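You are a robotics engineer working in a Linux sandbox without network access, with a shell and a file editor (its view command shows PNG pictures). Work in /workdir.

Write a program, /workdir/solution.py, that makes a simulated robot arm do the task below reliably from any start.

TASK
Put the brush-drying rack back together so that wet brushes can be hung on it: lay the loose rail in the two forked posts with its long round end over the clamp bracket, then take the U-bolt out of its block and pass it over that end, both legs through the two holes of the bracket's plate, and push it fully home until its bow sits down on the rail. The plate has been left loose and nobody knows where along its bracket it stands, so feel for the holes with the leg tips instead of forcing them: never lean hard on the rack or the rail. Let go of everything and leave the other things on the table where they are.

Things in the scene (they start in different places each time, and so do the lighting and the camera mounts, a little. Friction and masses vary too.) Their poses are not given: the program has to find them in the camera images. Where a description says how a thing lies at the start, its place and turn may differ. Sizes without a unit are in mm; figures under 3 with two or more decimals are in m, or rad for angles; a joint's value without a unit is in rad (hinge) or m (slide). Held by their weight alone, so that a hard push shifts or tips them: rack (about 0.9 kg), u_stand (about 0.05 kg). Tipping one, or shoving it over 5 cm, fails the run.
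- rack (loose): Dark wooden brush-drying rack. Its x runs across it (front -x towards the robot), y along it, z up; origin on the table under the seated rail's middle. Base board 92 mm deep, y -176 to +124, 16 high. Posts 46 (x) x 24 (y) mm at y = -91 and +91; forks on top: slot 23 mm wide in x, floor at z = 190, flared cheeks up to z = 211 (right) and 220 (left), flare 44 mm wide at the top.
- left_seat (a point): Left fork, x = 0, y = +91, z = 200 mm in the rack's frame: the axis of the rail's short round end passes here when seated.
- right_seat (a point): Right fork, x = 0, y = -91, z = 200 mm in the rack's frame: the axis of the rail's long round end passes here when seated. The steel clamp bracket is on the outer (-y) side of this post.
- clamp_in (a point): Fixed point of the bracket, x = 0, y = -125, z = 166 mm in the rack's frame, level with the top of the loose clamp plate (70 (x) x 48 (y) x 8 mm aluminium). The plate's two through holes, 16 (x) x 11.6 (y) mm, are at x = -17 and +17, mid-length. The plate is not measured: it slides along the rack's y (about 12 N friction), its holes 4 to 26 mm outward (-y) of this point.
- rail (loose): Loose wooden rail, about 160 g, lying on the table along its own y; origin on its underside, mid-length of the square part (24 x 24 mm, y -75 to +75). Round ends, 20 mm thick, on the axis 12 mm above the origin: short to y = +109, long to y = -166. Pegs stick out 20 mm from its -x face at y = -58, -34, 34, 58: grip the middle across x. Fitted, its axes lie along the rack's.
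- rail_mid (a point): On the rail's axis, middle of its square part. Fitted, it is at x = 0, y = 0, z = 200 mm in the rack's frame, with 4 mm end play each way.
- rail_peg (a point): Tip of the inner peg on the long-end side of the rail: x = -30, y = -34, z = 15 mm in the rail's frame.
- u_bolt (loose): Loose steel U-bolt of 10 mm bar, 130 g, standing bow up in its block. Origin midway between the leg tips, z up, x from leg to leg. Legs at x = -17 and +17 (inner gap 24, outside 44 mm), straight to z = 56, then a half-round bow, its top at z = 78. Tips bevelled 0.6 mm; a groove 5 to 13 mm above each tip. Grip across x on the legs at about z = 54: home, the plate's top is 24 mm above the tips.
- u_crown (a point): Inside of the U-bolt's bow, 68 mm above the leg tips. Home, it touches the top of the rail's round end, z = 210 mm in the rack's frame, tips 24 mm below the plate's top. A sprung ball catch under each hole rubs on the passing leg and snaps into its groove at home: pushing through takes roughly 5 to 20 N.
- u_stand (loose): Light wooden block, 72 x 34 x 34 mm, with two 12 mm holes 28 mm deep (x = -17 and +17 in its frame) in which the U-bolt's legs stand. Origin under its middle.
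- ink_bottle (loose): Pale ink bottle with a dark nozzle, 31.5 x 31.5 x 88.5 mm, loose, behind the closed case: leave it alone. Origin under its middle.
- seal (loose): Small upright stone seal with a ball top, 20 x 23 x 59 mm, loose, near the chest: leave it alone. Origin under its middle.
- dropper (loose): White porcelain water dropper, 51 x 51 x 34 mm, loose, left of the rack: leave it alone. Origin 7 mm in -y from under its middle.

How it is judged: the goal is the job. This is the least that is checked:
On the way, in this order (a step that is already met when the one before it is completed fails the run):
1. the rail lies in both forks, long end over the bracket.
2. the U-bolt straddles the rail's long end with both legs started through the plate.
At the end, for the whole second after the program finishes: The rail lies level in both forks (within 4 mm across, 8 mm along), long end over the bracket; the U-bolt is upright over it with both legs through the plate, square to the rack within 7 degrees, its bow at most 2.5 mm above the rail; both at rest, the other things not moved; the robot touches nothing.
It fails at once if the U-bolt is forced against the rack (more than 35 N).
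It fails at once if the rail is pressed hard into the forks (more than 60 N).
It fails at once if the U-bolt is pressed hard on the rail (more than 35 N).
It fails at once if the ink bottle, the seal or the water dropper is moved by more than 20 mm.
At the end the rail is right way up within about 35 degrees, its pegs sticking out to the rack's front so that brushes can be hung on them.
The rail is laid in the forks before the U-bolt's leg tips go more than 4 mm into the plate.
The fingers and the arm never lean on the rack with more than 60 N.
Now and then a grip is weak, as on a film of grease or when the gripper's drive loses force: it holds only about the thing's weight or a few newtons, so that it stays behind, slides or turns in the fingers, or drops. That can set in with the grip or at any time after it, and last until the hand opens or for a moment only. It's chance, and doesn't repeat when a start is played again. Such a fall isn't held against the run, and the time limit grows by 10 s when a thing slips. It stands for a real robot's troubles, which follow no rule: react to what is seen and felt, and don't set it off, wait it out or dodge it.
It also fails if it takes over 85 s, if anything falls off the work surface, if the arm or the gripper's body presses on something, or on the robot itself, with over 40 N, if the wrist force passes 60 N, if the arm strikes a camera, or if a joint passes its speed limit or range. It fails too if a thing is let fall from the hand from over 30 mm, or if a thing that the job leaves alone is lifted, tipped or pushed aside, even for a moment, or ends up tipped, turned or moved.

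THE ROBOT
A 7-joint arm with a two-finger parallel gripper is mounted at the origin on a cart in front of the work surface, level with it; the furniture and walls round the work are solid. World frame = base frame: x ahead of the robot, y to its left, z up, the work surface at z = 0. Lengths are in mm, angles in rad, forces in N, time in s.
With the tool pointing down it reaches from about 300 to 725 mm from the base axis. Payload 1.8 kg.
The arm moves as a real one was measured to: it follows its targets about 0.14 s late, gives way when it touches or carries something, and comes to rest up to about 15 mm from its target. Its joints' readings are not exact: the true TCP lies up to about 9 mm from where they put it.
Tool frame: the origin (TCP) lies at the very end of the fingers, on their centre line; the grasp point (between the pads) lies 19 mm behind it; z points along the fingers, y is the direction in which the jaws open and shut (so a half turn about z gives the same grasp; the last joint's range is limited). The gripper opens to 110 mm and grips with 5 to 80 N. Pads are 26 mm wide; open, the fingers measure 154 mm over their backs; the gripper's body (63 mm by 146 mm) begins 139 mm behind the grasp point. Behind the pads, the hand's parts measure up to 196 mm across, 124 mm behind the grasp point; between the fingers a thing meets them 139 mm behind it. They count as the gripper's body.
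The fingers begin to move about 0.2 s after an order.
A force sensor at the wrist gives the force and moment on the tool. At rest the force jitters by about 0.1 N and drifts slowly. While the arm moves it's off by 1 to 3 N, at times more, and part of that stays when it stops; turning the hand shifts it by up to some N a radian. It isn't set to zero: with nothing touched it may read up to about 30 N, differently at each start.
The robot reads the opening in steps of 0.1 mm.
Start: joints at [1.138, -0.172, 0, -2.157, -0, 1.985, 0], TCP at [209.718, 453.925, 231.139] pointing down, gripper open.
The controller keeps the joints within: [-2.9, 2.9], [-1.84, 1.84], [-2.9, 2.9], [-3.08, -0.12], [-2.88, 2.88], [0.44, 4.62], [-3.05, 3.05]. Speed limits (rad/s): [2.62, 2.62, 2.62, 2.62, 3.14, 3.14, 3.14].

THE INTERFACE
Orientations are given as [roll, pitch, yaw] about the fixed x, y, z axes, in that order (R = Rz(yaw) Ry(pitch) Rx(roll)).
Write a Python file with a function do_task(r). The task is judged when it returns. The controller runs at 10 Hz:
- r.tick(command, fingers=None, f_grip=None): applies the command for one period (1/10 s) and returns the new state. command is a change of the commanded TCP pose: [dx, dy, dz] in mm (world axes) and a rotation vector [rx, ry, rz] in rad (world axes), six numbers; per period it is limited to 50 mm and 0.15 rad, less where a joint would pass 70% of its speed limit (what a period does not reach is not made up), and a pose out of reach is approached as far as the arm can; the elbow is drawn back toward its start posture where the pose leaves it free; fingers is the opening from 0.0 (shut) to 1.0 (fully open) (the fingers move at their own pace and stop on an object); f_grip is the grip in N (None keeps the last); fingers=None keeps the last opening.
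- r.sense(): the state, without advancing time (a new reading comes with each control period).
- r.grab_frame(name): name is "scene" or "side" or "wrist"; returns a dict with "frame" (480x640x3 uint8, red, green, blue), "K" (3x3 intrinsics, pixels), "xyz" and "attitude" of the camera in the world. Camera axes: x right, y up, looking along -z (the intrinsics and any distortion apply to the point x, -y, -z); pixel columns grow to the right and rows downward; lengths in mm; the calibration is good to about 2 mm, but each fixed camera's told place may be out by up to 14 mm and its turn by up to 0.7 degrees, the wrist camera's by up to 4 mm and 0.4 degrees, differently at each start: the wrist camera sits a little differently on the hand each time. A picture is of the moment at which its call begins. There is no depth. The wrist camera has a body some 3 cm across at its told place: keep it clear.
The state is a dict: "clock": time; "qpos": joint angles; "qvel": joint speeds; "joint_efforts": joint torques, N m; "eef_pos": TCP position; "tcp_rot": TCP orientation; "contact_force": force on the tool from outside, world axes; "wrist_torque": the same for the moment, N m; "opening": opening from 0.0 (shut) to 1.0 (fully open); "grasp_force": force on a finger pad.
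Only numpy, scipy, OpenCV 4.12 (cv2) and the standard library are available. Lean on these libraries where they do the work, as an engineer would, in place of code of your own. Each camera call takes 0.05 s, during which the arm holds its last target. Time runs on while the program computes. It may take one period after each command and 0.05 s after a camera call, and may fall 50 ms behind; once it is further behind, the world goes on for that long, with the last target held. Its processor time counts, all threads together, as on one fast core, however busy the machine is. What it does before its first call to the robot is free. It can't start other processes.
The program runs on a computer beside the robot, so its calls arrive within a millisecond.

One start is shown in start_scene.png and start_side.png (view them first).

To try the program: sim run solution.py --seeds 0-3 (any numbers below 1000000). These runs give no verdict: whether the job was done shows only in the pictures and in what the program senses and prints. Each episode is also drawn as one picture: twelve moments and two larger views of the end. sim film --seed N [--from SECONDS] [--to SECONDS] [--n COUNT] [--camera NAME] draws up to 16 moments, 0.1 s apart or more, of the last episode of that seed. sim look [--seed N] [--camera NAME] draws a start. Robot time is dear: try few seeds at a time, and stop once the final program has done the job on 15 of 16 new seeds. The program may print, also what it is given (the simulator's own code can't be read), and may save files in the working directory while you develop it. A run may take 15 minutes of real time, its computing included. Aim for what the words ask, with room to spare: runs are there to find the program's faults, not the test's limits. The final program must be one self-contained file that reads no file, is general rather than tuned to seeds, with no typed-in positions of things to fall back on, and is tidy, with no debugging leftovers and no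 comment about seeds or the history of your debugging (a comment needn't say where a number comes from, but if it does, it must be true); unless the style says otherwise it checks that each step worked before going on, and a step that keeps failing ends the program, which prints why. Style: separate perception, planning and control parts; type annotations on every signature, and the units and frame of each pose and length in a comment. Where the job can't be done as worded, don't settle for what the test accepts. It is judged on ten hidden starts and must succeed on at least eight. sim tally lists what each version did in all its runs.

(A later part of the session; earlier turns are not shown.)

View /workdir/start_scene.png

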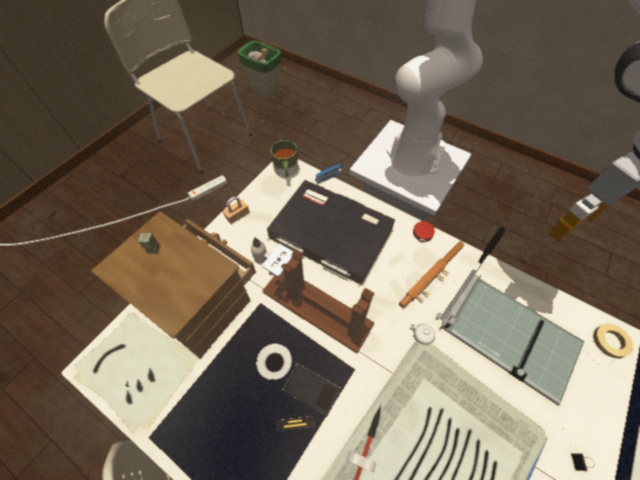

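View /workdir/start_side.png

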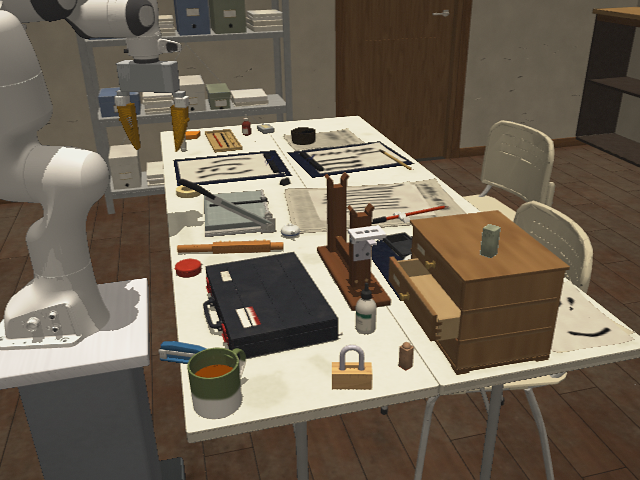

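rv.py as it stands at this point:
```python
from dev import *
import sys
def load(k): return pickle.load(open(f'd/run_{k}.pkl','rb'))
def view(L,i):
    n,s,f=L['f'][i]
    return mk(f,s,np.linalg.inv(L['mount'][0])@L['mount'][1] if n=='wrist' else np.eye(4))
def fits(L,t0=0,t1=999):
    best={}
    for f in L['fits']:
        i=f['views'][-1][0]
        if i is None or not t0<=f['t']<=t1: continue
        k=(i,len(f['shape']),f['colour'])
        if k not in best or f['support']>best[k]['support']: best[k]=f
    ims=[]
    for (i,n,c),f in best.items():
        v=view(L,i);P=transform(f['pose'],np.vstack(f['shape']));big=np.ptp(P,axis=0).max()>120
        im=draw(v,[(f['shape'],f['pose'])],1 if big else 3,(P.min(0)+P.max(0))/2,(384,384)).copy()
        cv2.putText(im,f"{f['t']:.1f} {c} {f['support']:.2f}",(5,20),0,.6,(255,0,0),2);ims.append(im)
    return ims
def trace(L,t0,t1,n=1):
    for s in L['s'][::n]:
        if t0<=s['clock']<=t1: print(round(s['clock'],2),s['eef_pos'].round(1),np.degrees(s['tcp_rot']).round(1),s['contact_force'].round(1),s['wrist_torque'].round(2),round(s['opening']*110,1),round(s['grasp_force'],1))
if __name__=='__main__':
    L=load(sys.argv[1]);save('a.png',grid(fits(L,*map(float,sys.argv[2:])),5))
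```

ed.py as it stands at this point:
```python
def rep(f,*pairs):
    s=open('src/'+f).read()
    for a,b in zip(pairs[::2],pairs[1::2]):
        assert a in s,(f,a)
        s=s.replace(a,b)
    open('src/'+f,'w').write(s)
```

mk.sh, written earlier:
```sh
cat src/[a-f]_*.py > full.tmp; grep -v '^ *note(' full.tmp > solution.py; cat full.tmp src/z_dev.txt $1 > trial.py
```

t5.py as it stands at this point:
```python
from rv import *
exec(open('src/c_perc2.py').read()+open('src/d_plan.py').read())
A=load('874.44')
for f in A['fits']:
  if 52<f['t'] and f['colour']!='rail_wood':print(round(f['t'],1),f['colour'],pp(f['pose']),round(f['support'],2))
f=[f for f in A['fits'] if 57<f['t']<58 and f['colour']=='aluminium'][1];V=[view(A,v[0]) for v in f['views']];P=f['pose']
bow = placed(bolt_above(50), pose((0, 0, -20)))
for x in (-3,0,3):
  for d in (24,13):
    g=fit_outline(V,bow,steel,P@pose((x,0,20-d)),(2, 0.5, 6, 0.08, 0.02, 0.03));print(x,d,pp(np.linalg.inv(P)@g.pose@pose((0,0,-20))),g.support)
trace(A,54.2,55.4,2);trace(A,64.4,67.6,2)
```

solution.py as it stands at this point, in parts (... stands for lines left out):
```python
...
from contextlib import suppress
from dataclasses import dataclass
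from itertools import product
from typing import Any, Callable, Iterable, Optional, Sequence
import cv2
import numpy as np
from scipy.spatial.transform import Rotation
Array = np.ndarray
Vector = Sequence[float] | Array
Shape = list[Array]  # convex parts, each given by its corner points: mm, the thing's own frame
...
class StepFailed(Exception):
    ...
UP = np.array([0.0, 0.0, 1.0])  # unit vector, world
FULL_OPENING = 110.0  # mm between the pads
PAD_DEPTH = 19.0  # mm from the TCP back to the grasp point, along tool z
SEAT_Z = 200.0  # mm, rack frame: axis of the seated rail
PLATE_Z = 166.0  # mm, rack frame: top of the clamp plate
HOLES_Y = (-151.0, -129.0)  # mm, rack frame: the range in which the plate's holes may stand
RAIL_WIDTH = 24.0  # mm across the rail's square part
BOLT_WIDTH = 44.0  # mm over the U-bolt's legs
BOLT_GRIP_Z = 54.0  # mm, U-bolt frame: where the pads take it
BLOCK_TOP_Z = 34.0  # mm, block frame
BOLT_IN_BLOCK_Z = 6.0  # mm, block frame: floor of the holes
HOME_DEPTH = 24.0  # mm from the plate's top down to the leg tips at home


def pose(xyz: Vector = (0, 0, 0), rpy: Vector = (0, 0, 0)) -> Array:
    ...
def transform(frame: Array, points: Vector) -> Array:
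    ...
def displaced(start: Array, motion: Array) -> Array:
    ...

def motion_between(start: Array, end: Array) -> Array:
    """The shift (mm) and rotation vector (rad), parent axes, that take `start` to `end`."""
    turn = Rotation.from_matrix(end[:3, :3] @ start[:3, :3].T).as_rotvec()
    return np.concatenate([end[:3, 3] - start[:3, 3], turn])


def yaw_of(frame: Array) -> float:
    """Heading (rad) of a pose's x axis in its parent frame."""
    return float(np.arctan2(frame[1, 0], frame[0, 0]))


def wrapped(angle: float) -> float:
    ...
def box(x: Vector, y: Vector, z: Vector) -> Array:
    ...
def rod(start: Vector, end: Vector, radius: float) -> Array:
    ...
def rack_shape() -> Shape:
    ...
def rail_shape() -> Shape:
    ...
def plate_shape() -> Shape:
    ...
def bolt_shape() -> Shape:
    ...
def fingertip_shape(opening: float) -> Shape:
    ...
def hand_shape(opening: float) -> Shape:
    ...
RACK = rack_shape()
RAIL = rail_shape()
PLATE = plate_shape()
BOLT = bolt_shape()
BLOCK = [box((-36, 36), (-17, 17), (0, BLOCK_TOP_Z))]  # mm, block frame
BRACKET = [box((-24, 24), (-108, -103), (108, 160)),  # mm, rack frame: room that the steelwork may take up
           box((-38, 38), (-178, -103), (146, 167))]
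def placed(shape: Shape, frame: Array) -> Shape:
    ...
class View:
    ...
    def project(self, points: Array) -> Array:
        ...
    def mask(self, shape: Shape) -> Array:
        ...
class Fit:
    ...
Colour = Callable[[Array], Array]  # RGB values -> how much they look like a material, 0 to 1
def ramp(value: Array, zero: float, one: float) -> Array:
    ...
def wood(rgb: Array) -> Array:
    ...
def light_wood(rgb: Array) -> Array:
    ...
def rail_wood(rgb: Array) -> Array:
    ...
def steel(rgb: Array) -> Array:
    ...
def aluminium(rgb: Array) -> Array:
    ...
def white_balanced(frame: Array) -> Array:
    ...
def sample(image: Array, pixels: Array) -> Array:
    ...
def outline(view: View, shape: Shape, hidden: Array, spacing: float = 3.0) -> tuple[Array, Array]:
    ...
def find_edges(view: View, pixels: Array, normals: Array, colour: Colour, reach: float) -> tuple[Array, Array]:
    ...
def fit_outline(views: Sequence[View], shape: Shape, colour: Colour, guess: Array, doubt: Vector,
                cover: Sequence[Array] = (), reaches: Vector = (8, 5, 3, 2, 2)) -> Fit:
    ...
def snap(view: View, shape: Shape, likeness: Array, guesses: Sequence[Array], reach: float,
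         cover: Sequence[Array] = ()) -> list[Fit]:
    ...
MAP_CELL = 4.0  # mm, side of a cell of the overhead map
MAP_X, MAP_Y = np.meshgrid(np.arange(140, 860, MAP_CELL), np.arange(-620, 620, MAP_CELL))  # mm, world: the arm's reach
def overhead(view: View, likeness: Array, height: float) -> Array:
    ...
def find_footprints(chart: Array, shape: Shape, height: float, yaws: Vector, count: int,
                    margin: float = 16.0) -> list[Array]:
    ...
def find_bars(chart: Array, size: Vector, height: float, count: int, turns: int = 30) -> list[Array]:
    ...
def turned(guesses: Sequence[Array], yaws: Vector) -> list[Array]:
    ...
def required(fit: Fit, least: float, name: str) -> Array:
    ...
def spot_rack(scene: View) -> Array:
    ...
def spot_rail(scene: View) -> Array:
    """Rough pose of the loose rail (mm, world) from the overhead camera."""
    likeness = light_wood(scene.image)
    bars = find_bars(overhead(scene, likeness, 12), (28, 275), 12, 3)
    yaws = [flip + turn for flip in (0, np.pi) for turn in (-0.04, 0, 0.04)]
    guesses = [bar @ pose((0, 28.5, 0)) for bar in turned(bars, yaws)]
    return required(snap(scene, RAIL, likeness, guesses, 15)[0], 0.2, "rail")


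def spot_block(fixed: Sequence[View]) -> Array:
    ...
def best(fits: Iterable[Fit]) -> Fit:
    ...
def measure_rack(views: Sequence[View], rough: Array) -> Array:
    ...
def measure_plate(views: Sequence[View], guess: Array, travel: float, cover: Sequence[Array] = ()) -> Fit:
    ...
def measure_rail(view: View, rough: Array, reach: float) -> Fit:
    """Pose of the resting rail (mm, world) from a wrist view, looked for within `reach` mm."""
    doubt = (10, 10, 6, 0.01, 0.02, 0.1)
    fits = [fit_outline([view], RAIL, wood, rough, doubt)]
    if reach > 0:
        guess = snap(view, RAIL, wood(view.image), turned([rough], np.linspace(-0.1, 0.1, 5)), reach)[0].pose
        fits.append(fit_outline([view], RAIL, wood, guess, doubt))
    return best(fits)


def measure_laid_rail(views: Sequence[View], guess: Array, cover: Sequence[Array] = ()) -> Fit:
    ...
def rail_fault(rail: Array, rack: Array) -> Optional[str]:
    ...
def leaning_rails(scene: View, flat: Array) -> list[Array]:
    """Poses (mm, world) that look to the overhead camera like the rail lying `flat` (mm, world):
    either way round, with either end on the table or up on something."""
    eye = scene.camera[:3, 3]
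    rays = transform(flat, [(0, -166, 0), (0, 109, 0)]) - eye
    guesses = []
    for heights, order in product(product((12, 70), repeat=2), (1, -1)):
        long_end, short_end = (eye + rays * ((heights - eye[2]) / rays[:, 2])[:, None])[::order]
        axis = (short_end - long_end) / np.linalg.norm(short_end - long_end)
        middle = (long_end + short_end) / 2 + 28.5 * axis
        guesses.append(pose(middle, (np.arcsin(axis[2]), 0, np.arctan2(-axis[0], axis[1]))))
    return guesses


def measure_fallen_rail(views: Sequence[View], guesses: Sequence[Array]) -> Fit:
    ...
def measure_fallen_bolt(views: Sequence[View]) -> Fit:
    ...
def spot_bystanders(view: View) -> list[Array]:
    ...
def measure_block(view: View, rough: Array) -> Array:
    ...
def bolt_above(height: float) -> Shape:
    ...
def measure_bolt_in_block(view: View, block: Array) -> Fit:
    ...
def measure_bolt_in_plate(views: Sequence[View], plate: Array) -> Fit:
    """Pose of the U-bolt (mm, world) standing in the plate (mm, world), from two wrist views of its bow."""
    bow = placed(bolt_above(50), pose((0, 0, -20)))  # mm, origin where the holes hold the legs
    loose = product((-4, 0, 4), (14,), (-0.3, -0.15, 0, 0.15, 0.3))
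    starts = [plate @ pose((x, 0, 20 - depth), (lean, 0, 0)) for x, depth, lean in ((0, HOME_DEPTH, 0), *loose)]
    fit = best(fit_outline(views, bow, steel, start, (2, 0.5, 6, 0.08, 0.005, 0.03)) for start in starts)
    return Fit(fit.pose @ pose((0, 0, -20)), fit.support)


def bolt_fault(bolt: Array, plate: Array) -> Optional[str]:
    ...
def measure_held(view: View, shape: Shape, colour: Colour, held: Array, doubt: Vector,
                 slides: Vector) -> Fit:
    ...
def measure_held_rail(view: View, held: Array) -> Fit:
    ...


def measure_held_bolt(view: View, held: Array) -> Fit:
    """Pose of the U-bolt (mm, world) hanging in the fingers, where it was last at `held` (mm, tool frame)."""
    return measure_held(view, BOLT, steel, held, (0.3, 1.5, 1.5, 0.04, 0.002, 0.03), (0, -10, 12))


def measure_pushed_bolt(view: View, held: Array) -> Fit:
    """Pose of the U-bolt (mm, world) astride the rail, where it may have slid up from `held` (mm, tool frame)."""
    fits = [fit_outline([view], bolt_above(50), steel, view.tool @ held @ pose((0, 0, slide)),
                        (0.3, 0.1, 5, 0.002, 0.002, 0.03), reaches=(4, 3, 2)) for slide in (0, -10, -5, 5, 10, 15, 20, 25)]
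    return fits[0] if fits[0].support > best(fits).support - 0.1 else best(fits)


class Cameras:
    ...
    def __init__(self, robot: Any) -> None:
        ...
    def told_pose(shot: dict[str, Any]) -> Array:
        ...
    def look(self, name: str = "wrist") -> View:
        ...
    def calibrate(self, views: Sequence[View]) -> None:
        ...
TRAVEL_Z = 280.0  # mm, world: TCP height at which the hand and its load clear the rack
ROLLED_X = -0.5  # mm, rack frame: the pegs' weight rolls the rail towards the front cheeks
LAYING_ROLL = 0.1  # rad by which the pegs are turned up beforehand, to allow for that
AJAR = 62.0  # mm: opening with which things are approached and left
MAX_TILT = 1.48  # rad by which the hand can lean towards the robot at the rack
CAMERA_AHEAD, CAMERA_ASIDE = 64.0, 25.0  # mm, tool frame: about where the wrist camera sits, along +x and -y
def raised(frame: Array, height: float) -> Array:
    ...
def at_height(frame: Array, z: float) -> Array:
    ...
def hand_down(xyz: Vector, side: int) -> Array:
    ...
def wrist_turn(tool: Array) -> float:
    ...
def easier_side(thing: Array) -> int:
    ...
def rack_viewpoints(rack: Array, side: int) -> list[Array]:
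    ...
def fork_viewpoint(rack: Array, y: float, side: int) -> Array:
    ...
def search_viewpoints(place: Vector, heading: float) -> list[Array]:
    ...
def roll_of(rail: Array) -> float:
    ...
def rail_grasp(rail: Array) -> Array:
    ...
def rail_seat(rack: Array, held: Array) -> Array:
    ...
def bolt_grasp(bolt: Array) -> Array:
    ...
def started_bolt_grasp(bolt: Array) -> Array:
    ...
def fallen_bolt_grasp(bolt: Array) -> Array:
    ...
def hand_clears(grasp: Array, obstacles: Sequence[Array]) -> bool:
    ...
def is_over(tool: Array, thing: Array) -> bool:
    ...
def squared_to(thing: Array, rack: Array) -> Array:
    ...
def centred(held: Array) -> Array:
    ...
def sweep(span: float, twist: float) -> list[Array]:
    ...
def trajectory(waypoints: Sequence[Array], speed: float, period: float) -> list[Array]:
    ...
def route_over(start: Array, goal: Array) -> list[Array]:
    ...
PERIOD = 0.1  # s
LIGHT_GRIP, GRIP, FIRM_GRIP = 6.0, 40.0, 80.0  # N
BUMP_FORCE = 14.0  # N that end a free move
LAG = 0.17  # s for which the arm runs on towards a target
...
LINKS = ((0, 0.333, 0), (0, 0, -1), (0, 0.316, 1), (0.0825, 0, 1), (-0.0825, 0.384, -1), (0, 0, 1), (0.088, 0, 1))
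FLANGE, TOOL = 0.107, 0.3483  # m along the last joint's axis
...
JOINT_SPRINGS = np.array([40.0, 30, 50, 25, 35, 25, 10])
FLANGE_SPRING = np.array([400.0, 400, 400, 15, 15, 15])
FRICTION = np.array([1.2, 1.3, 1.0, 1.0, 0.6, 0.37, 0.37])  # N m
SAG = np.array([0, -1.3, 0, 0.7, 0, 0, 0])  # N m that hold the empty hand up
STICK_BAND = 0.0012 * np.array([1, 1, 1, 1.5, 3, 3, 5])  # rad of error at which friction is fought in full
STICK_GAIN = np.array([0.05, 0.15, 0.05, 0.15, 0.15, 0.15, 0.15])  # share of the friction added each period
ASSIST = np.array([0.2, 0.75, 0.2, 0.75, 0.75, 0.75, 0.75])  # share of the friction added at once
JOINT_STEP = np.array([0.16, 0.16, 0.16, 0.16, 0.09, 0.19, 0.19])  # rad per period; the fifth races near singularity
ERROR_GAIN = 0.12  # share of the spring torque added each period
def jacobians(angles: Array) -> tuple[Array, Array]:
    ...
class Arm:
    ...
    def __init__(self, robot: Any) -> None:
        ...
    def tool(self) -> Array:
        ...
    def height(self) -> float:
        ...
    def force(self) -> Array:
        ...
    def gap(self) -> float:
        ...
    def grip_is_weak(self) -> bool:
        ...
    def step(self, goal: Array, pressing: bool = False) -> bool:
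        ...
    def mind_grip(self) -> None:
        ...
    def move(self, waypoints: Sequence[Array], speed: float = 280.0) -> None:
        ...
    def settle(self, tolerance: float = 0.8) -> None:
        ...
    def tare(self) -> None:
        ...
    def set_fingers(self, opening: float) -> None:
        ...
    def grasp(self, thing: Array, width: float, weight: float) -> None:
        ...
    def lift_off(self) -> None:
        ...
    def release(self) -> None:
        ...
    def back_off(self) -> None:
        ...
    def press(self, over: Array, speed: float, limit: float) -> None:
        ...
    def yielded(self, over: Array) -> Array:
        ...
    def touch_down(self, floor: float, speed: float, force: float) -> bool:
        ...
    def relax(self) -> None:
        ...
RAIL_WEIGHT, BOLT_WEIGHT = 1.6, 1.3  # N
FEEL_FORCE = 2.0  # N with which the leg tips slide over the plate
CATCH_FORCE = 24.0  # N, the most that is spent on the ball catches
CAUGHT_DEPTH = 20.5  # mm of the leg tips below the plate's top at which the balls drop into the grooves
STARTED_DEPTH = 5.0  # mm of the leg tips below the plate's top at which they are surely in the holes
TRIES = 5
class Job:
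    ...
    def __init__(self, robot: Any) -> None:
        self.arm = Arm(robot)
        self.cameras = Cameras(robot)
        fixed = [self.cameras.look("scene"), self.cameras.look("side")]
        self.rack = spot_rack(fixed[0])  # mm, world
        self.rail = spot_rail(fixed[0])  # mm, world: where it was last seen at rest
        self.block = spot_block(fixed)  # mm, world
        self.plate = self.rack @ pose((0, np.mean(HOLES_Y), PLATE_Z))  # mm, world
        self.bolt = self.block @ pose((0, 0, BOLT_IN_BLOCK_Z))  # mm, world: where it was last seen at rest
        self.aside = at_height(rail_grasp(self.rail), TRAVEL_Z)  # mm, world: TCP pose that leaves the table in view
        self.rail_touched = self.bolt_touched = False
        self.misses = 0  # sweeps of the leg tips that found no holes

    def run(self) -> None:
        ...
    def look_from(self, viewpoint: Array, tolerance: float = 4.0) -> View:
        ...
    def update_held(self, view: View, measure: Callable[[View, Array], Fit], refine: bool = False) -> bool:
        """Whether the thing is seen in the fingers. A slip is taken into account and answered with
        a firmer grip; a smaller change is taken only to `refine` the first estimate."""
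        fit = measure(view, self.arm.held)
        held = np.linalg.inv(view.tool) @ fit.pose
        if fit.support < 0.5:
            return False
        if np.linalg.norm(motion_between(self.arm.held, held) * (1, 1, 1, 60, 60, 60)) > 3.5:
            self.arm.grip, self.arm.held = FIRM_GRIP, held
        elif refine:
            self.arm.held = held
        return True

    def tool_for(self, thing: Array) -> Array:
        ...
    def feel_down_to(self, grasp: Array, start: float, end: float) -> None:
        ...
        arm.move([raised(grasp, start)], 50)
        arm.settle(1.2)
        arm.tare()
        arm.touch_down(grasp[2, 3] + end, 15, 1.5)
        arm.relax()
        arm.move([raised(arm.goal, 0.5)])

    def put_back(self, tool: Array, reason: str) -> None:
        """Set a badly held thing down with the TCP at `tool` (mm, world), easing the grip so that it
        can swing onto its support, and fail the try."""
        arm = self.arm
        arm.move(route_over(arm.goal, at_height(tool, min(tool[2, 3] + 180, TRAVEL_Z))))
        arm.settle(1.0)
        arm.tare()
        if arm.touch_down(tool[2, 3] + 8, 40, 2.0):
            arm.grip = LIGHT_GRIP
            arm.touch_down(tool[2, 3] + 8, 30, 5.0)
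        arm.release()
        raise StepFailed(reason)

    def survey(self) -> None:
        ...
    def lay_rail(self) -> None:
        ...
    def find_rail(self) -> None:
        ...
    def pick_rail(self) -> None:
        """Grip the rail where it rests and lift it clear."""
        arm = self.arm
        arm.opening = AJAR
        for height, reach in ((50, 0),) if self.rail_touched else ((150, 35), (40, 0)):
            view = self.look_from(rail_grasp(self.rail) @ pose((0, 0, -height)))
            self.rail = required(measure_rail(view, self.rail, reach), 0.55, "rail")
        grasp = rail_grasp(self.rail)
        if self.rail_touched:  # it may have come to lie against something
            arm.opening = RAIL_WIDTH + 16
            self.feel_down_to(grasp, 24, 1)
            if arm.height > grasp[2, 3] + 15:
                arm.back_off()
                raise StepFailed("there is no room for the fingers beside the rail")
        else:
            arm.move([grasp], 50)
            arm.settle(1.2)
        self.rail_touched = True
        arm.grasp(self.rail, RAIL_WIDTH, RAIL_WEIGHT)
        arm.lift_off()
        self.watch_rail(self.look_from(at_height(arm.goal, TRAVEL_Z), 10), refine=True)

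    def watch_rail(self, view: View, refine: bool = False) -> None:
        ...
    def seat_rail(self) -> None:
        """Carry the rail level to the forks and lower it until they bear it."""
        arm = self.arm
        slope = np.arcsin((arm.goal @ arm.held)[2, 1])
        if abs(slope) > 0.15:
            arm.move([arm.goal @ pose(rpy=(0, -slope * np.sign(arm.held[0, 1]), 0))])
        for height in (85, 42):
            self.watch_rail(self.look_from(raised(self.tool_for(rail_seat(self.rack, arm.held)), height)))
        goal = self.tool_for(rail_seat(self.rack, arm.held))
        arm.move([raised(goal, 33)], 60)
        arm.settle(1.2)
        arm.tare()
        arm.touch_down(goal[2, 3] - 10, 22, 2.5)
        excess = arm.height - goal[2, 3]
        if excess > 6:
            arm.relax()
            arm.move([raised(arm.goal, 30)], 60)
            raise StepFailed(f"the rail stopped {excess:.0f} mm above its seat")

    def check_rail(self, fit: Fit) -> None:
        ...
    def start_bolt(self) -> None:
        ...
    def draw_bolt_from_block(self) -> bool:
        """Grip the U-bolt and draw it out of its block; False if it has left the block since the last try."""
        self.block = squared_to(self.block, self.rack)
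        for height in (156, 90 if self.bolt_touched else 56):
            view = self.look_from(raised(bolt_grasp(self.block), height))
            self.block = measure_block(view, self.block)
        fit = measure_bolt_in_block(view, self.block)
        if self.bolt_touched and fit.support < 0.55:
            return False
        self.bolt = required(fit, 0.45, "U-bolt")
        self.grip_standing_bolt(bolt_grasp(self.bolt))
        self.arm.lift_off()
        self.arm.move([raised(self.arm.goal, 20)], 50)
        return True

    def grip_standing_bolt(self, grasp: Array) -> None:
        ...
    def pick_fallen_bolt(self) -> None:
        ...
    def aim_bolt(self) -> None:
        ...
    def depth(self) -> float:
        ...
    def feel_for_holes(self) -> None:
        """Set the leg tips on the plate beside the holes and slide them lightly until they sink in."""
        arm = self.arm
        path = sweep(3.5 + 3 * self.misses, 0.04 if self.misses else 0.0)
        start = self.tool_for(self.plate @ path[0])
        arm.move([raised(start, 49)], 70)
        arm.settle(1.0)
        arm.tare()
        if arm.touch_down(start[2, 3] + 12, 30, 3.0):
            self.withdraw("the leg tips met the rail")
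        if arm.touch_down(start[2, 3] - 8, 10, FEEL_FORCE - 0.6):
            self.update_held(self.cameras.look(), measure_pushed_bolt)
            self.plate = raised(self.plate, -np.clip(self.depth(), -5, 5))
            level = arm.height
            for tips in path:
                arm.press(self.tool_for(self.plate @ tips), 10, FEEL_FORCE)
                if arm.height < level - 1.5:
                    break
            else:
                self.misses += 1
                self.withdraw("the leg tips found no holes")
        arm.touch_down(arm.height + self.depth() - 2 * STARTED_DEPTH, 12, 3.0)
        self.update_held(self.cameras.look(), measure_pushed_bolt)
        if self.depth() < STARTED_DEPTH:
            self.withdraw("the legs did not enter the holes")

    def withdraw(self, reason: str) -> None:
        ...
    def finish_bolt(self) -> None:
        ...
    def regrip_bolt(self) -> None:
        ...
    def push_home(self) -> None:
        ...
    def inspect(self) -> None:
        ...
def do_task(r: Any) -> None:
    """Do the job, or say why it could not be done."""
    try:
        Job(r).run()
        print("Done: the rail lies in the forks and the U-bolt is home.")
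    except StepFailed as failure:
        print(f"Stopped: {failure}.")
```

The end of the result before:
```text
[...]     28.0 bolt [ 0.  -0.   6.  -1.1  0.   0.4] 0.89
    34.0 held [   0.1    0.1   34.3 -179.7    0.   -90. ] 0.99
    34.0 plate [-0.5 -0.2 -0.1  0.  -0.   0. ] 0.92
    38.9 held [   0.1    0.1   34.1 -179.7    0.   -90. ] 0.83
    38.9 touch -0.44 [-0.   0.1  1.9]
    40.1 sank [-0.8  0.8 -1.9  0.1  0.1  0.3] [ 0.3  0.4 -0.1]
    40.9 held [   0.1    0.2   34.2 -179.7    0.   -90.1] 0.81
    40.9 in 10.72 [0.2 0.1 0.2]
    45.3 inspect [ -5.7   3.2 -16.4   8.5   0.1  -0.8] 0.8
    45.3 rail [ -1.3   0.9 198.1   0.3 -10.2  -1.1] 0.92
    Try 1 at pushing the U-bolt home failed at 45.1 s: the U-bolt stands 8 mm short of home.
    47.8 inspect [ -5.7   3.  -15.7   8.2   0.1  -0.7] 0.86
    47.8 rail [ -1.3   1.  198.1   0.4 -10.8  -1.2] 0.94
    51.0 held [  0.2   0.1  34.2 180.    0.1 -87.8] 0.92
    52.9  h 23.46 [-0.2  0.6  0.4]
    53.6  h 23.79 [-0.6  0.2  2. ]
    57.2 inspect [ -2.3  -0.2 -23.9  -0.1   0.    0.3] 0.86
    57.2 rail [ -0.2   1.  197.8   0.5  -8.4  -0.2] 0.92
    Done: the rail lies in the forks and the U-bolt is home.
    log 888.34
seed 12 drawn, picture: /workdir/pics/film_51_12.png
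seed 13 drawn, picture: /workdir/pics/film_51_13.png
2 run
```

```bash
cd /workdir; cat > t5.py <<'E'
from rv import *
exec(open('src/c_perc2.py').read()+open('src/d_plan.py').read())
bow = placed(bolt_above(50), pose((0, 0, -20)));ims=[]
for k,t in (('902.54',43.5),('874.44',72)):
  A=load(k);f=[f for f in A['fits'] if t<f['t'] and f['colour']=='aluminium'][1];V=[view(A,v[0]) for v in f['views']];P=f['pose']
  F=[(fit_outline(V,bow,steel,P@pose((x,0,0),(l,0,0))@pose((0,0,20-d)),(2, 1.5, 6, 0.08, 0.005, 0.03)),(x,d,l)) for x in (-4,0,4) for d in (13,) for l in np.linspace(-.45,.45,7)]
  F.sort(key=lambda g:-g[0].support)
  for g,a in F[:4]:print(np.array(a),pp(np.linalg.inv(P)@g.pose@pose((0,0,-20))),round(g.support,2))
  ims+=[draw(v,[(bow,F[0][0].pose)],4,P[:3,3]+[0,0,40],(450,450)) for v in V]
save('a.png',grid(ims,4))
E
python3 t5.py
```

View /workdir/a.png

```bash
cd /workdir; cat src/d_plan.py src/e_ctrl.py
```

```text
[ 0.  13.   0.3] [  0.71   7.98 -18.25  22.69   0.17  -0.44] 0.83
[ 4.  13.   0.3] [  0.86   7.63 -18.63  22.32   0.11  -0.4 ] 0.82
[-4.  13.   0.3] [ -1.47   6.6  -17.87  21.47   1.16  -3.2 ] 0.62
[ 0.   13.    0.15] [  0.1    3.8  -17.5   11.55  -0.05   0.21] 0.52
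[ 4.  13.   0.3] [  1.62   7.57 -18.3   22.27  -0.11   0.25] 0.85
[ 0.  13.   0.3] [  1.45   7.62 -18.23  22.3    0.12  -0.28] 0.82
[-4.  13.   0.3] [ -1.27   6.9  -17.71  21.57   1.06  -2.93] 0.56
[ 0.   13.    0.15] [  0.76   4.69 -17.67  12.74  -0.     0.03] 0.48
```

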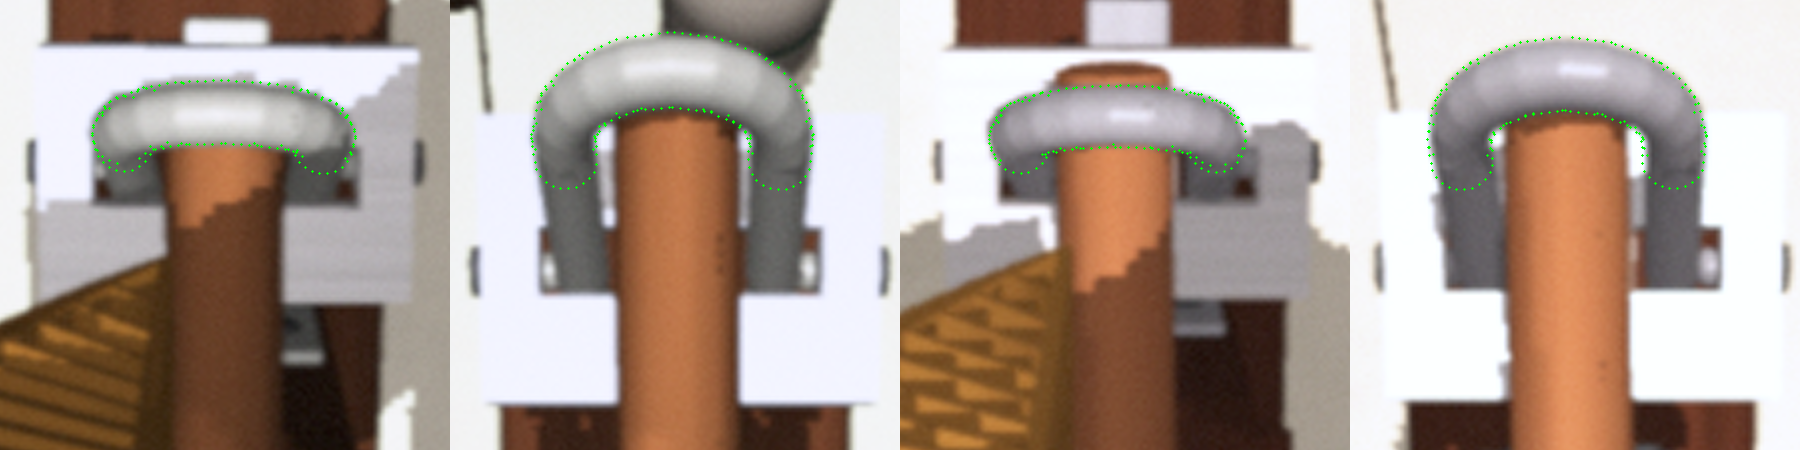

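```text
# ======================================================================================
# Planning
# ======================================================================================

TRAVEL_Z = 280.0  # mm, world: TCP height at which the hand and its load clear the rack
ROLLED_X = -0.5  # mm, rack frame: the pegs' weight rolls the rail towards the front cheeks
LAYING_ROLL = 0.1  # rad by which the pegs are turned up beforehand, to allow for that
AJAR = 62.0  # mm: opening with which things are approached and left
MAX_TILT = 1.48  # rad by which the hand can lean towards the robot at the rack
CAMERA_AHEAD, CAMERA_ASIDE = 64.0, 25.0  # mm, tool frame: about where the wrist camera sits, along +x and -y


def raised(frame: Array, height: float) -> Array:
    """A pose (mm, world) moved straight up by `height` mm."""
    return pose(height * UP) @ frame


def at_height(frame: Array, z: float) -> Array:
    """A pose (mm, world) moved straight up or down to `z` (mm, world)."""
    return raised(frame, z - frame[2, 3])


def hand_down(xyz: Vector, side: int) -> Array:
    """TCP pose (mm, a thing's frame) pointing down with the jaws across the thing's x and
    the camera towards its +y (side 1) or its -y (side -1)."""
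    return pose(xyz, (np.pi, 0, side * np.pi / 2))


def wrist_turn(tool: Array) -> float:
    """Heading of the hand (rad) from the direction in which the arm reaches to a TCP pose (mm, world)."""
    return wrapped(yaw_of(tool) - np.arctan2(tool[1, 3], tool[0, 3]))


def easier_side(thing: Array) -> int:
    """The camera side that turns the wrist least for a thing at this pose (mm, world)."""
    return min((-1, 1), key=lambda side: abs(wrist_turn(thing @ hand_down((0, 0, 0), side))))


def rack_viewpoints(rack: Array, side: int) -> list[Array]:
    """TCP poses (mm, world) that put the wrist camera over the rack's middle and over its plate."""
    return [rack @ hand_down((0, y - CAMERA_AHEAD * side, z), side) for y, z in ((30 * side, 300), (-140, TRAVEL_Z))]


def fork_viewpoint(rack: Array, y: float, side: int) -> Array:
    """TCP pose (mm, world) at `y` (mm, rack frame) that puts the wrist camera over the line of the forks."""
    return rack @ hand_down((CAMERA_ASIDE * side, y, TRAVEL_Z), side)


def search_viewpoints(place: Vector, heading: float) -> list[Array]:
    """Two TCP poses (mm, world), side by side with this heading (rad), from which a place (mm, world) is seen."""
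    above = pose((place[0], place[1], TRAVEL_Z), (np.pi, 0, heading))
    return [above @ pose((-30, y, 0)) for y in (CAMERA_ASIDE, -55)]


def roll_of(rail: Array) -> float:
    """How far (rad) a rail at this pose (mm, world) is turned pegs-up about its axis."""
    return float(np.arctan2(-rail[2, 0], rail[2, 2]))


def rail_grasp(rail: Array) -> Array:
    """TCP pose (mm, world) on the rail's uppermost face: between the inner pegs, towards its centre of mass."""
    face = rail @ pose(rpy=(0, -np.pi / 2 * round(roll_of(rail) / (np.pi / 2)), 0))
    return face @ hand_down((0, -14, -8), easier_side(face))


def rail_seat(rack: Array, held: Array) -> Array:
    """Where (mm, world) to lay a rail held thus (mm, tool frame): as nearly right way up as the hand can turn it."""
    roll = roll_of(pose(rpy=(np.pi, 0, 0)) @ held)
    roll += 2 * np.pi * (roll < -np.pi / 4)
    return rack @ pose((ROLLED_X, 0, SEAT_Z), (0, max(LAYING_ROLL, roll - MAX_TILT), 0))


def bolt_grasp(bolt: Array) -> Array:
    """TCP pose (mm, world) on the upright U-bolt, with the camera on its -y side."""
    return bolt @ hand_down((0, 0, BOLT_GRIP_Z - PAD_DEPTH), -1)


def started_bolt_grasp(bolt: Array) -> Array:
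    """TCP pose (mm, world) on the U-bolt leaning in the plate; the hand never leans towards the post."""
    inwards = max(0.0, -np.arcsin(bolt[2, 1]))
    pads = pose((0, 0, BOLT_GRIP_Z - PAD_DEPTH / 2))
    return bolt_grasp(bolt @ pads @ pose(rpy=(inwards, 0, 0)) @ np.linalg.inv(pads))


def fallen_bolt_grasp(bolt: Array) -> Array:
    """TCP pose (mm, world) on the lying U-bolt, slanted so that the hand can also hold it upright."""
    corners = bolt @ pose((0, 4, 50), (np.pi / 4, 0, 0))  # mm, world: where the fingertips' lower corners go
    usual, flipped = (corners @ hand_down((0, -13, 0), side) for side in (-1, 1))
    return usual if abs(wrist_turn(usual)) < 2.0 else flipped


def hand_clears(grasp: Array, obstacles: Sequence[Array]) -> bool:
    """Whether the fingers, ajar at this TCP pose, miss small upright things with these tops (all mm, world)."""
    for top, share in product(obstacles, np.linspace(0.1, 1, 10)):
        x, y, z = transform(np.linalg.inv(grasp), top * (1, 1, share))
        if z < 10 and np.hypot(max(abs(x) - 13, 0), max(abs(y) - AJAR / 2 + 0.45 * z, 0)) < 16:
            return False
    return True


def is_over(tool: Array, thing: Array) -> bool:
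    """Whether the TCP is about above a thing (both mm, world)."""
    return bool(np.linalg.norm(tool[:2, 3] - thing[:2, 3]) < 50)


def squared_to(thing: Array, rack: Array) -> Array:
    """Pose (mm, world) of a standing thing with two like sides, upright as the rack is and facing most its way."""
    turn = wrapped(2 * (yaw_of(thing) - yaw_of(rack))) / 2
    return pose(thing[:3, 3] - rack[:3, 3]) @ rack @ pose(rpy=(0, 0, turn))


def centred(held: Array) -> Array:
    """A thing's pose (mm, tool frame) once the closing jaws have centred it."""
    return pose((0, -held[1, 3], 0)) @ held


def sweep(span: float, twist: float) -> list[Array]:
    """Poses of the U-bolt's tips (mm, plate frame), one per period, that slide inwards over the holes from
    `span` mm outside them to a little more inside, twisting to and fro by up to `twist` rad."""
    return [pose((ROLLED_X, y, 0), (0, 0, twist * np.sin(1.5 * y))) for y in np.arange(-span, span + 2.5, 0.35)]


def trajectory(waypoints: Sequence[Array], speed: float, period: float) -> list[Array]:
    """Smooth TCP poses (mm, world), one per period, along waypoints at a mean `speed` (mm/s).

    Each leg starts a little before the last one ends, and the hand never turns through its limit.
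    """
    points = []
    for waypoint in waypoints:
        heading = wrist_turn(waypoint) + np.arctan2(waypoint[1, 3], waypoint[0, 3])
        tilt = motion_between(pose(rpy=(np.pi, 0, heading)), waypoint)[3:]
        points.append(np.concatenate([waypoint[:3, 3], tilt, [heading]]))
    legs = np.diff(points, axis=0)
    turn_rate = min(0.85, speed / 120)  # rad/s
    length = np.maximum(np.linalg.norm(legs[:, :3], axis=1) / speed, np.linalg.norm(legs[:, 3:], axis=1) / turn_rate)
    spans = np.maximum(np.maximum(length, np.sqrt(length)), 2 * period)
    overlaps = 0.3 * np.minimum(spans[:-1], spans[1:])
    starts = np.concatenate([[0], np.cumsum(spans[:-1] - overlaps)])
    times = np.arange(period, starts[-1] + spans[-1] + period, period)
    progress = 0.5 - 0.5 * np.cos(np.pi * np.clip((times[:, None] - starts) / spans, 0, 1))
    return [displaced(pose(rpy=(np.pi, 0, point[6])), point[:6]) for point in points[0] + progress @ legs]


def route_over(start: Array, goal: Array) -> list[Array]:
    """Waypoints (mm, world) up to travel height, across, and down to the goal."""
    if is_over(start, goal) and np.linalg.norm(motion_between(start, goal)[3:]) < 0.6:
        return [goal]
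    climb = [at_height(start, TRAVEL_Z)] if start[2, 3] < TRAVEL_Z - 10 else []
    descent = [at_height(goal, TRAVEL_Z)] if goal[2, 3] < TRAVEL_Z - 10 else []
    return [*climb, *descent, goal]


# ======================================================================================
# Control
# ======================================================================================

PERIOD = 0.1  # s
LIGHT_GRIP, GRIP, FIRM_GRIP = 6.0, 40.0, 80.0  # N
BUMP_FORCE = 14.0  # N that end a free move
LAG = 0.17  # s for which the arm runs on towards a target
# Link offsets a and d (m) and twists (quarter turns), modified Denavit-Hartenberg form.
LINKS = ((0, 0.333, 0), (0, 0, -1), (0, 0.316, 1), (0.0825, 0, 1), (-0.0825, 0.384, -1), (0, 0, 1), (0.088, 0, 1))
FLANGE, TOOL = 0.107, 0.3483  # m along the last joint's axis
# The arm gives way like joint springs (N m/rad) and a spring at the flange (N/m, N m/rad), with dry friction.
JOINT_SPRINGS = np.array([40.0, 30, 50, 25, 35, 25, 10])
FLANGE_SPRING = np.array([400.0, 400, 400, 15, 15, 15])
FRICTION = np.array([1.2, 1.3, 1.0, 1.0, 0.6, 0.37, 0.37])  # N m
SAG = np.array([0, -1.3, 0, 0.7, 0, 0, 0])  # N m that hold the empty hand up
STICK_BAND = 0.0012 * np.array([1, 1, 1, 1.5, 3, 3, 5])  # rad of error at which friction is fought in full
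STICK_GAIN = np.array([0.05, 0.15, 0.05, 0.15, 0.15, 0.15, 0.15])  # share of the friction added each period
ASSIST = np.array([0.2, 0.75, 0.2, 0.75, 0.75, 0.75, 0.75])  # share of the friction added at once
JOINT_STEP = np.array([0.16, 0.16, 0.16, 0.16, 0.09, 0.19, 0.19])  # rad per period; the fifth races near singularity
ERROR_GAIN = 0.12  # share of the spring torque added each period


def jacobians(angles: Array) -> tuple[Array, Array]:
    """Geometric Jacobians (m, rad, world axes) of the TCP and of the flange."""
    frame, frames = np.eye(4), []
    for (a, d, twist), angle in zip(LINKS, angles):
        frame = frame @ pose((a, 0, 0), (twist * np.pi / 2, 0, 0)) @ pose((0, 0, d), (0, 0, angle))
        frames.append(frame)
    axes, origins = np.array(frames)[:, :3, 2], np.array(frames)[:, :3, 3]
    tool, flange = (np.vstack([np.cross(axes, transform(frame, (0, 0, z)) - origins).T, axes.T])
                    for z in (TOOL, FLANGE))
    return tool, flange


class Arm:
    """Drives the soft arm to within a millimetre, by leading its target against friction and load."""

    def __init__(self, robot: Any) -> None:
        self.robot = robot
        self.state = robot.sense()
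        self.goal = self.tool  # mm, world: where the TCP should be
        self.commanded = self.tool  # mm, world: the target that the robot has been given
        self.torque = SAG.copy()  # N m asked of each joint's spring
        self.load = 0.0  # N, weight carried
        self.push = 0.0  # N asked for downwards
        self.pressing = False  # whether the last period left the height to `push`
        self.zero = self.state["contact_force"]  # N, world axes: reading with nothing touched
        self.opening, self.grip = FULL_OPENING, GRIP  # mm and N, as ordered
        self.held: Optional[Array] = None  # mm, tool frame: pose of the thing in the fingers
        self.taken_at = self.tool  # mm, world: TCP pose at the last grasp
        self.parted_at = self.tool  # mm, world: TCP pose where a thing was last let go or lost

    @property
    def tool(self) -> Array:
        """Measured TCP pose (mm, world)."""
        return pose(self.state["eef_pos"], self.state["tcp_rot"])

    @property
    def height(self) -> float:
        """Measured TCP height (mm, world)."""
        return float(self.state["eef_pos"][2])

    @property
    def force(self) -> Array:
        """Force on the tool (N, world axes) since the last tare."""
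        return self.state["contact_force"] - self.zero

    @property
    def gap(self) -> float:
        """Measured opening (mm)."""
        return self.state["opening"] * FULL_OPENING

    @property
    def grip_is_weak(self) -> bool:
        """Whether the pads press with clearly less than the usual force, though more is ordered."""
        return self.state["grasp_force"] < 0.85 * min(self.grip, GRIP)

    def step(self, goal: Array, pressing: bool = False) -> bool:
        """One control period towards a TCP pose (mm, world); while pressing, height is left to `push`.
        Returns False if the speed limits left the target well behind."""
        self.state = self.robot.sense()
        tool_jacobian, flange_jacobian = jacobians(self.state["qpos"])
        stiffness = np.diag(JOINT_SPRINGS) + flange_jacobian.T * FLANGE_SPRING @ flange_jacobian
        jacobian = tool_jacobian * np.array([1e3, 1e3, 1e3, 1, 1, 1])[:, None]
        inverse = np.linalg.pinv(jacobian)
        advance = motion_between(self.goal, goal)
        velocity = jacobian @ self.state["qvel"]
        pace = np.maximum(np.abs(advance) / PERIOD, np.abs(velocity) / 2)
        if np.linalg.norm(pace[:3]) > 70 or np.linalg.norm(pace[3:]) > 0.25:
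            self.torque += 0.5 * (SAG - self.torque)
            assist = 0.8 * FRICTION * np.tanh(inverse @ advance / 0.002)
        else:
            error = motion_between(self.tool, goal) - LAG * velocity
            if pressing:
                error[2] = 0
            error = inverse @ error
            self.torque += STICK_GAIN * FRICTION * np.clip(error / STICK_BAND, -1, 1) + ERROR_GAIN * stiffness @ error
            assist = ASSIST * FRICTION * np.tanh(error / (4 * STICK_BAND))
            self.torque = np.clip(self.torque, SAG - 2.6 * FRICTION, SAG + 2.6 * FRICTION)
        torque = self.torque + assist + tool_jacobian[2] * (self.load - self.push)
        target = displaced(goal, jacobian @ np.linalg.solve(stiffness, torque))
        command = motion_between(self.commanded, target)
        haste = max(np.linalg.norm(command[:3]) / 49, np.linalg.norm(command[3:]) / 0.148,
                    np.max(np.abs(inverse @ command) / JOINT_STEP))
        command /= max(1, haste)
        self.state = self.robot.tick(command, fingers=self.opening / FULL_OPENING, f_grip=self.grip)
        self.goal, self.commanded, self.pressing = goal, displaced(self.commanded, command), pressing
        self.mind_grip()
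        return haste < 1.3

    def mind_grip(self) -> None:
        """Squeeze harder when the pads' force sags, and notice when the fingers have lost their load."""
        if self.held is None:
            return
        if self.grip_is_weak:
            self.grip = FIRM_GRIP
        if self.gap < 3:
            self.release()
            raise StepFailed("it slipped out of the fingers")

    def move(self, waypoints: Sequence[Array], speed: float = 280.0) -> None:
        """Move along TCP poses (mm, world) at a mean `speed` (mm/s); back off from anything in the way."""
        start, passed = self.force, [self.goal] * 3
        for goal in trajectory([self.goal, *waypoints], speed, PERIOD):
            self.push *= 0.3
            for _ in range(8):
                on_time = self.step(goal)
                passed.append(self.tool)
                if min(np.linalg.norm(self.force), np.linalg.norm(self.force - start)) > BUMP_FORCE:
                    self.relax()
                    self.step(passed[-4])
                    raise StepFailed("the hand met something in its way")
                if on_time:
                    break
        self.push = 0.0

    def settle(self, tolerance: float = 0.8) -> None:
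        """Wait until the TCP rests within `tolerance` mm of its goal, or as near as it comes."""
        for _ in range(20):
            before = self.tool
            self.step(self.goal)
            error, moved = (np.linalg.norm(motion_between(self.tool, other) * (1, 1, 1, 100, 100, 100))
                            for other in (self.goal, before))
            if error < tolerance and moved < 0.6 * tolerance:
                return
        if error > tolerance + 4:
            if np.linalg.norm(self.force) < 5:  # nothing holds it back, so the robot has cut the target short
                self.commanded = self.tool
            self.relax()
            raise StepFailed(f"the arm stays {error:.0f} mm from its goal")

    def tare(self) -> None:
        """Take the present force reading, at rest, as zero."""
        readings = [self.state["contact_force"]]
        for _ in range(2):
            self.step(self.goal)
            readings.append(self.state["contact_force"])
        self.zero = np.mean(readings, axis=0)

    def set_fingers(self, opening: float) -> None:
        """Order an opening (mm) and wait until the fingers stop."""
        self.opening = opening
        for count in range(15):
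            before = self.gap
            self.step(self.goal)
            if count >= 3 and abs(self.gap - before) < 0.3:
                return

    def grasp(self, thing: Array, width: float, weight: float) -> None:
        """Close on a thing at this pose (mm, world), `width` mm across and weighing `weight` N."""
        self.zero = self.state["contact_force"]
        self.set_fingers(0)
        if not width - 9 < self.gap < width + 4:
            found = self.gap
            self.release()
            raise StepFailed(f"the fingers closed to {found:.0f} mm instead of {width:.0f} mm")
        self.held, self.load = centred(np.linalg.inv(self.tool) @ thing), weight
        self.taken_at = self.goal

    def lift_off(self) -> None:
        """Lift the thing just grasped a little; if the grip feels weak, set it down and let go for a fresh one."""
        self.move([raised(self.goal, 18)], 45)
        if self.grip_is_weak:
            self.touch_down(self.taken_at[2, 3] + 2, 25, 4.0)
            self.release()
            self.back_off()
            raise StepFailed("the grip was weak")

    def release(self) -> None:
        """Open the fingers where they are."""
        self.held, self.load, self.grip, self.parted_at = None, 0.0, GRIP, self.tool
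        self.relax()
        self.set_fingers(AJAR)

    def back_off(self) -> None:
        """Draw the open fingers straight back, clear of what was between them."""
        self.move([self.goal @ pose((0, 0, -65))], 170)

    def press(self, over: Array, speed: float, limit: float) -> None:
        """One period of going down through the TCP pose `over` (mm, world) at up to `speed` mm/s,
        with a contact force of at most about `limit` N."""
        before = self.height
        if not self.pressing:
            sinking = -np.linalg.pinv(jacobians(self.state["qpos"])[0])[:, 2]
            share = np.tanh(np.abs(sinking) / 0.5)
            self.torque += share * (SAG + FRICTION * np.sign(sinking) - self.torque)
        self.step(at_height(over, max(self.goal[2, 3] - speed * PERIOD, before - 1 - 0.3 * speed)), pressing=True)
        shortfall = 1 - (before - self.height) / (speed * PERIOD)
        self.push += min(0.8 * shortfall, 0.4 * (limit - self.force[2]))
        self.push = float(np.clip(self.push, -4, limit + 5))

    def yielded(self, over: Array) -> Array:
        """A TCP pose (mm, world) eased sideways along the force on the tool."""
        sideways = self.force * (1, 1, 0)
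        excess = sideways - np.clip(sideways, -0.7, 0.7)
        return pose(np.clip(0.3 * excess, -0.6, 0.6)) @ over

    def touch_down(self, floor: float, speed: float, force: float) -> bool:
        """Go down until something bears `force` N (True) or the TCP is at `floor` (mm, world; False)."""
        over, borne = self.goal, 0
        for _ in range(int((self.height - floor) / (speed * PERIOD)) + 30):
            before = self.height
            over = self.yielded(over)
            self.press(over, speed, force + 0.8)
            borne = borne + 1 if self.force[2] > force and before - self.height < 0.3 else 0
            if borne >= 2 or self.height < floor:
                break
        return borne >= 2

    def relax(self) -> None:
        """Stop pushing and stay here."""
        self.goal, self.push, self.torque = self.tool, 0.0, SAG.copy()
```

```bash
cd /workdir; python3 - <<'E'
from ed import rep
rep('c_perc2.py',"""    loose = product((-4, 0, 4), (14,), (-0.3, -0.15, 0, 0.15, 0.3))
    starts = [plate @ pose((x, 0, 20 - depth), (lean, 0, 0)) for x, depth, lean in ((0, HOME_DEPTH, 0), *loose)]
""","""    loose = product((-4, 0, 4), (15,), (-0.35, -0.17, 0, 0.17, 0.35))
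    starts = [plate @ pose((x, 0, 0), (lean, 0, 0)) @ pose((0, 0, 20 - depth))
              for x, depth, lean in ((0, HOME_DEPTH, 0), *loose)]
""","(2, 0.5, 6, 0.08","(2, 1, 6, 0.08","(0, -10, 12))","(0, -10, -20, 12))","(0, -10, -5, 5, 10, 15, 20, 25)]","(0, *range(-20, 30, 5))]","astride the rail, where it may have slid up from `held`","with its legs hidden, where it may have slid from `held`",
"        guess = snap(view, RAIL, wood(view.image), turned([rough], np.linspace(-0.1, 0.1, 5)), reach)[0].pose\n",
"        either_way = [rough, rough @ pose((0, -2 * RAIL_CENTRE, 0), (0, 0, np.pi))]\n        guess = snap(view, RAIL, wood(view.image), turned(either_way, np.linspace(-0.1, 0.1, 5)), reach)[0].pose\n","28.5 * axis","RAIL_CENTRE * axis")
rep('b_perc.py',"(0, 28.5, 0)","(0, RAIL_CENTRE, 0)")
rep('a_geom.py',"BOLT_WIDTH =","RAIL_CENTRE = 28.5  # mm from the middle of the rail's whole length to that of its square part\nBOLT_WIDTH =","def yaw_of",'''def drift(start: Array, end: Array) -> float:
    """How far apart two poses (mm, same frame) are, in mm, counting a degree of turn as a millimetre."""
    motion = motion_between(start, end)
    return float(np.linalg.norm([*motion[:3], *np.degrees(motion[3:])]))


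def yaw_of''')
s=open('src/e_ctrl.py').read();a=s.index("    def lift_off");b=s.index("    def release");open('src/e_ctrl.py','w').write(s[:a]+s[b:])
rep('e_ctrl.py',"to within a millimetre","to about a millimetre")
rep('f_job.py',"np.linalg.norm(motion_between(self.arm.held, held) * (1, 1, 1, 60, 60, 60))","drift(self.arm.held, held)",
"    def put_back",'''    def lift_off(self, measure: Callable[[View, Array], Fit]) -> None:
        """Lift the thing just grasped a little; if the grip feels weak or is seen to slip, set it down and let go."""
        arm, grasped = self.arm, self.arm.held
        arm.move([raised(arm.goal, 18)], 45)
        self.update_held(self.cameras.look(), measure)
        if arm.grip_is_weak or drift(grasped, arm.held) > 7:
            arm.touch_down(arm.taken_at[2, 3] + 2, 25, 4.0)
            arm.release()
            arm.back_off()
            raise StepFailed("the grip was weak")

    def put_back''',"RAIL_WEIGHT)\n        arm.lift_off()","RAIL_WEIGHT)\n        self.lift_off(measure_held_rail)","self.arm.lift_off()","self.lift_off(measure_pushed_bolt)","arm.lift_off()","self.lift_off(measure_held_bolt)",
"        self.misses = 0","        self.snags = 0  # times that the rail came down on the forks' cheeks\n        self.misses = 0",
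"        goal = self.tool_for(rail_seat(self.rack, arm.held))\n","        along = pose((0, (0, 3.5, -3.5)[self.snags % 3], 0))  # mm, rack frame: another place after a snag\n        goal = self.tool_for(rail_seat(self.rack @ along, arm.held))\n","        if excess > 6:\n","        if excess > 6:\n            self.snags += 1\n",
'''        Job(r).run()
        print("Done: the rail lies in the forks and the U-bolt is home.")
''','''        job = Job(r)
        job.run()
        print(f"Done: the rail lies in the forks, rolled {np.degrees(roll_of(job.rail)):.0f} degrees, and the U-bolt "
              f"is home with its tips {job.plate[2, 3] - job.bolt[2, 3]:.1f} mm below the plate's top.")
''')
E
sed -i 's/measure_pushed_bolt/measure_held_bow/g' src/*.py; sh mk.sh; awk 'length>120{print FILENAME": "FNR}' solution.py; grep -n 'note(\|seed' solution.py; wc -l solution.py
python3 - <<'E'
import ast,re
s=open('solution.py').read();t=ast.parse(s)
for n in ast.walk(t):
    if isinstance(n,ast.FunctionDef):
        if n.returns is None or any(a.annotation is None and a.arg!='self' for a in n.args.args):print('ann',n.name)
        if len(re.findall(r'\b'+n.name+r'\b',s))<2:print('unused',n.name)
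for c in set(re.findall(r'\b[A-Z][A-Z_]{2,}\b',s)):
    if len(re.findall(r'\b'+c+r'\b',s))<2:print('unused',c)
E
sim run trial.py --seeds 20-21
```

```text
1391 solution.py
unused do_task
unused INTER_AREA
unused INTER_LINEAR
unused BORDER_REPLICATE
unused MORPH_TOPHAT
unused MORPH_BLACKHAT
seed 20: ran (45.23 s, 0.68 s of it while the program computed)
  peaks (forces smoothed over 0.04 s; joint_speed as a share of its limit): {'wrist_N': 4.55, 'joint_speed': 0.37}
  printed:
    5.8 plate [   0.7 -141.4  170.3    0.    -0.     0.1] 0.77
    12.5 held [ -14.1    0.    -7.7 -179.7    0.   -89.9] 0.98
    13.8 held [ -14.2    0.1   -7.7 -179.2    0.   -89.9] 0.9
    15.8 held [ -14.1   -0.1   -7.6 -179.8    0.   -89.9] 0.9
    16.6 held [ -14.2    0.    -7.2 -179.5    0.   -89.9] 0.95
    19.4 touch -0.9 [-1.4 -0.1  6.2]
    21.7 rail [ -1.3   0.6 199.   -0.   -6.6   0.1] 0.86
    25.0 bolt [ 0.  -0.3  6.  -0.7  0.   0.1] 0.81
    27.8 held [  0.6   0.   35.8 180.   -0.  -89.6] 0.86
    30.6 held [   0.4    0.1   34.8 -179.4   -0.   -90.3] 0.95
    30.6 plate [-0.  -1.4 -0.1  0.  -0.  -0. ] 0.83
    36.1 held [   0.4    0.1   34.8 -179.4   -0.   -89.9] 0.84
    36.1 touch -0.56 [-0.4  0.1  1.8]
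    37.2 sank [-1.1  0.4 -1.8  0.1  0.1  0.3] [ 0.2 -0.1  0.1]
    38.0 held [   0.4    0.1   34.8 -179.4   -0.   -89.9] 0.75
    38.0 in 10.26 [-0.1  0.4  0.5]
    39.5  h 24.73 [-0.3  0.2  2. ]
    40.2  h 23.86 [-0.7  0.3  1.4]
    43.9 inspect [ -0.8   0.4 -24.1   0.4  -0.   -0.6] 0.65
    43.9 rail [ -1.2   0.2 199.2   0.4  -4.9   0.2] 0.89
    Done: the rail lies in the forks, rolled -6 degrees, and the U-bolt is home with its tips 24.1 mm below the plate's top.
    log 875.12
seed 21: ran (45.72 s, 0.77 s of it while the program computed)
  peaks (forces smoothed over 0.04 s; joint_speed as a share of its limit): {'wrist_N': 4.54, 'joint_speed': 0.38}
  printed:
    5.7 plate [   0.9 -131.7  170.8    0.    -0.     0. ] 0.79
    12.5 held [ -14.1    0.1   -8.1 -179.7    0.   -90.1] 0.98
    13.8 held [ -14.2    0.1   -7.8 -178.9   -0.   -89.9] 0.96
    15.9 held [ -14.1    0.    -7.7 -179.4   -0.   -90. ] 0.84
    16.8 held [ -14.1    0.1   -7.7 -179.4   -0.   -90. ] 0.78
    19.6 touch -1.12 [-1.2 -0.3  4.9]
    21.9 rail [ -0.8   1.  198.8   0.1  -2.1   0.3] 0.89
    25.3 bolt [ 0.1  0.   6.  -0.4  0.  -0.4] 0.73
    28.1 held [  0.7  -0.   34.5 179.9  -0.  -89.8] 0.82
    31.3 held [   0.4    0.2   35.1 -179.9   -0.   -90.7] 0.9
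    31.3 plate [ 0.  -0.6 -0.9  0.   0.  -0.1] 0.92
    36.5 held [   0.4    0.2   35.2 -179.9   -0.   -90.9] 0.76
    36.5 touch 1.27 [-0.3  0.1  2.2]
    37.8 sank [-1.5  1.1 -3.1  0.1  0.2  0.3] [ 0.1  0.1 -0.2]
    38.5 held [   0.4    0.2   35.2 -179.9   -0.   -90.8] 0.8
    38.5 in 11.53 [ 0.1  0.1 -0.5]
    39.9  h 24.58 [-0.8  0.   2.8]
    40.6  h 23.82 [-1.1  0.4  1.1]
    44.3 inspect [ -0.6   0.  -23.5  -0.3  -0.   -0.6] 0.7
    44.4 rail [ -1.    0.7 199.1   0.5  -1.5   0.1] 0.91
    Done: the rail lies in the forks, rolled -2 degrees, and the U-bolt is home with its tips 23.5 mm below the plate's top.
    log 881.84
seed 20 drawn, picture: /workdir/pics/film_53_20.png
seed 21 drawn, picture: /workdir/pics/film_53_21.png
2 run
```

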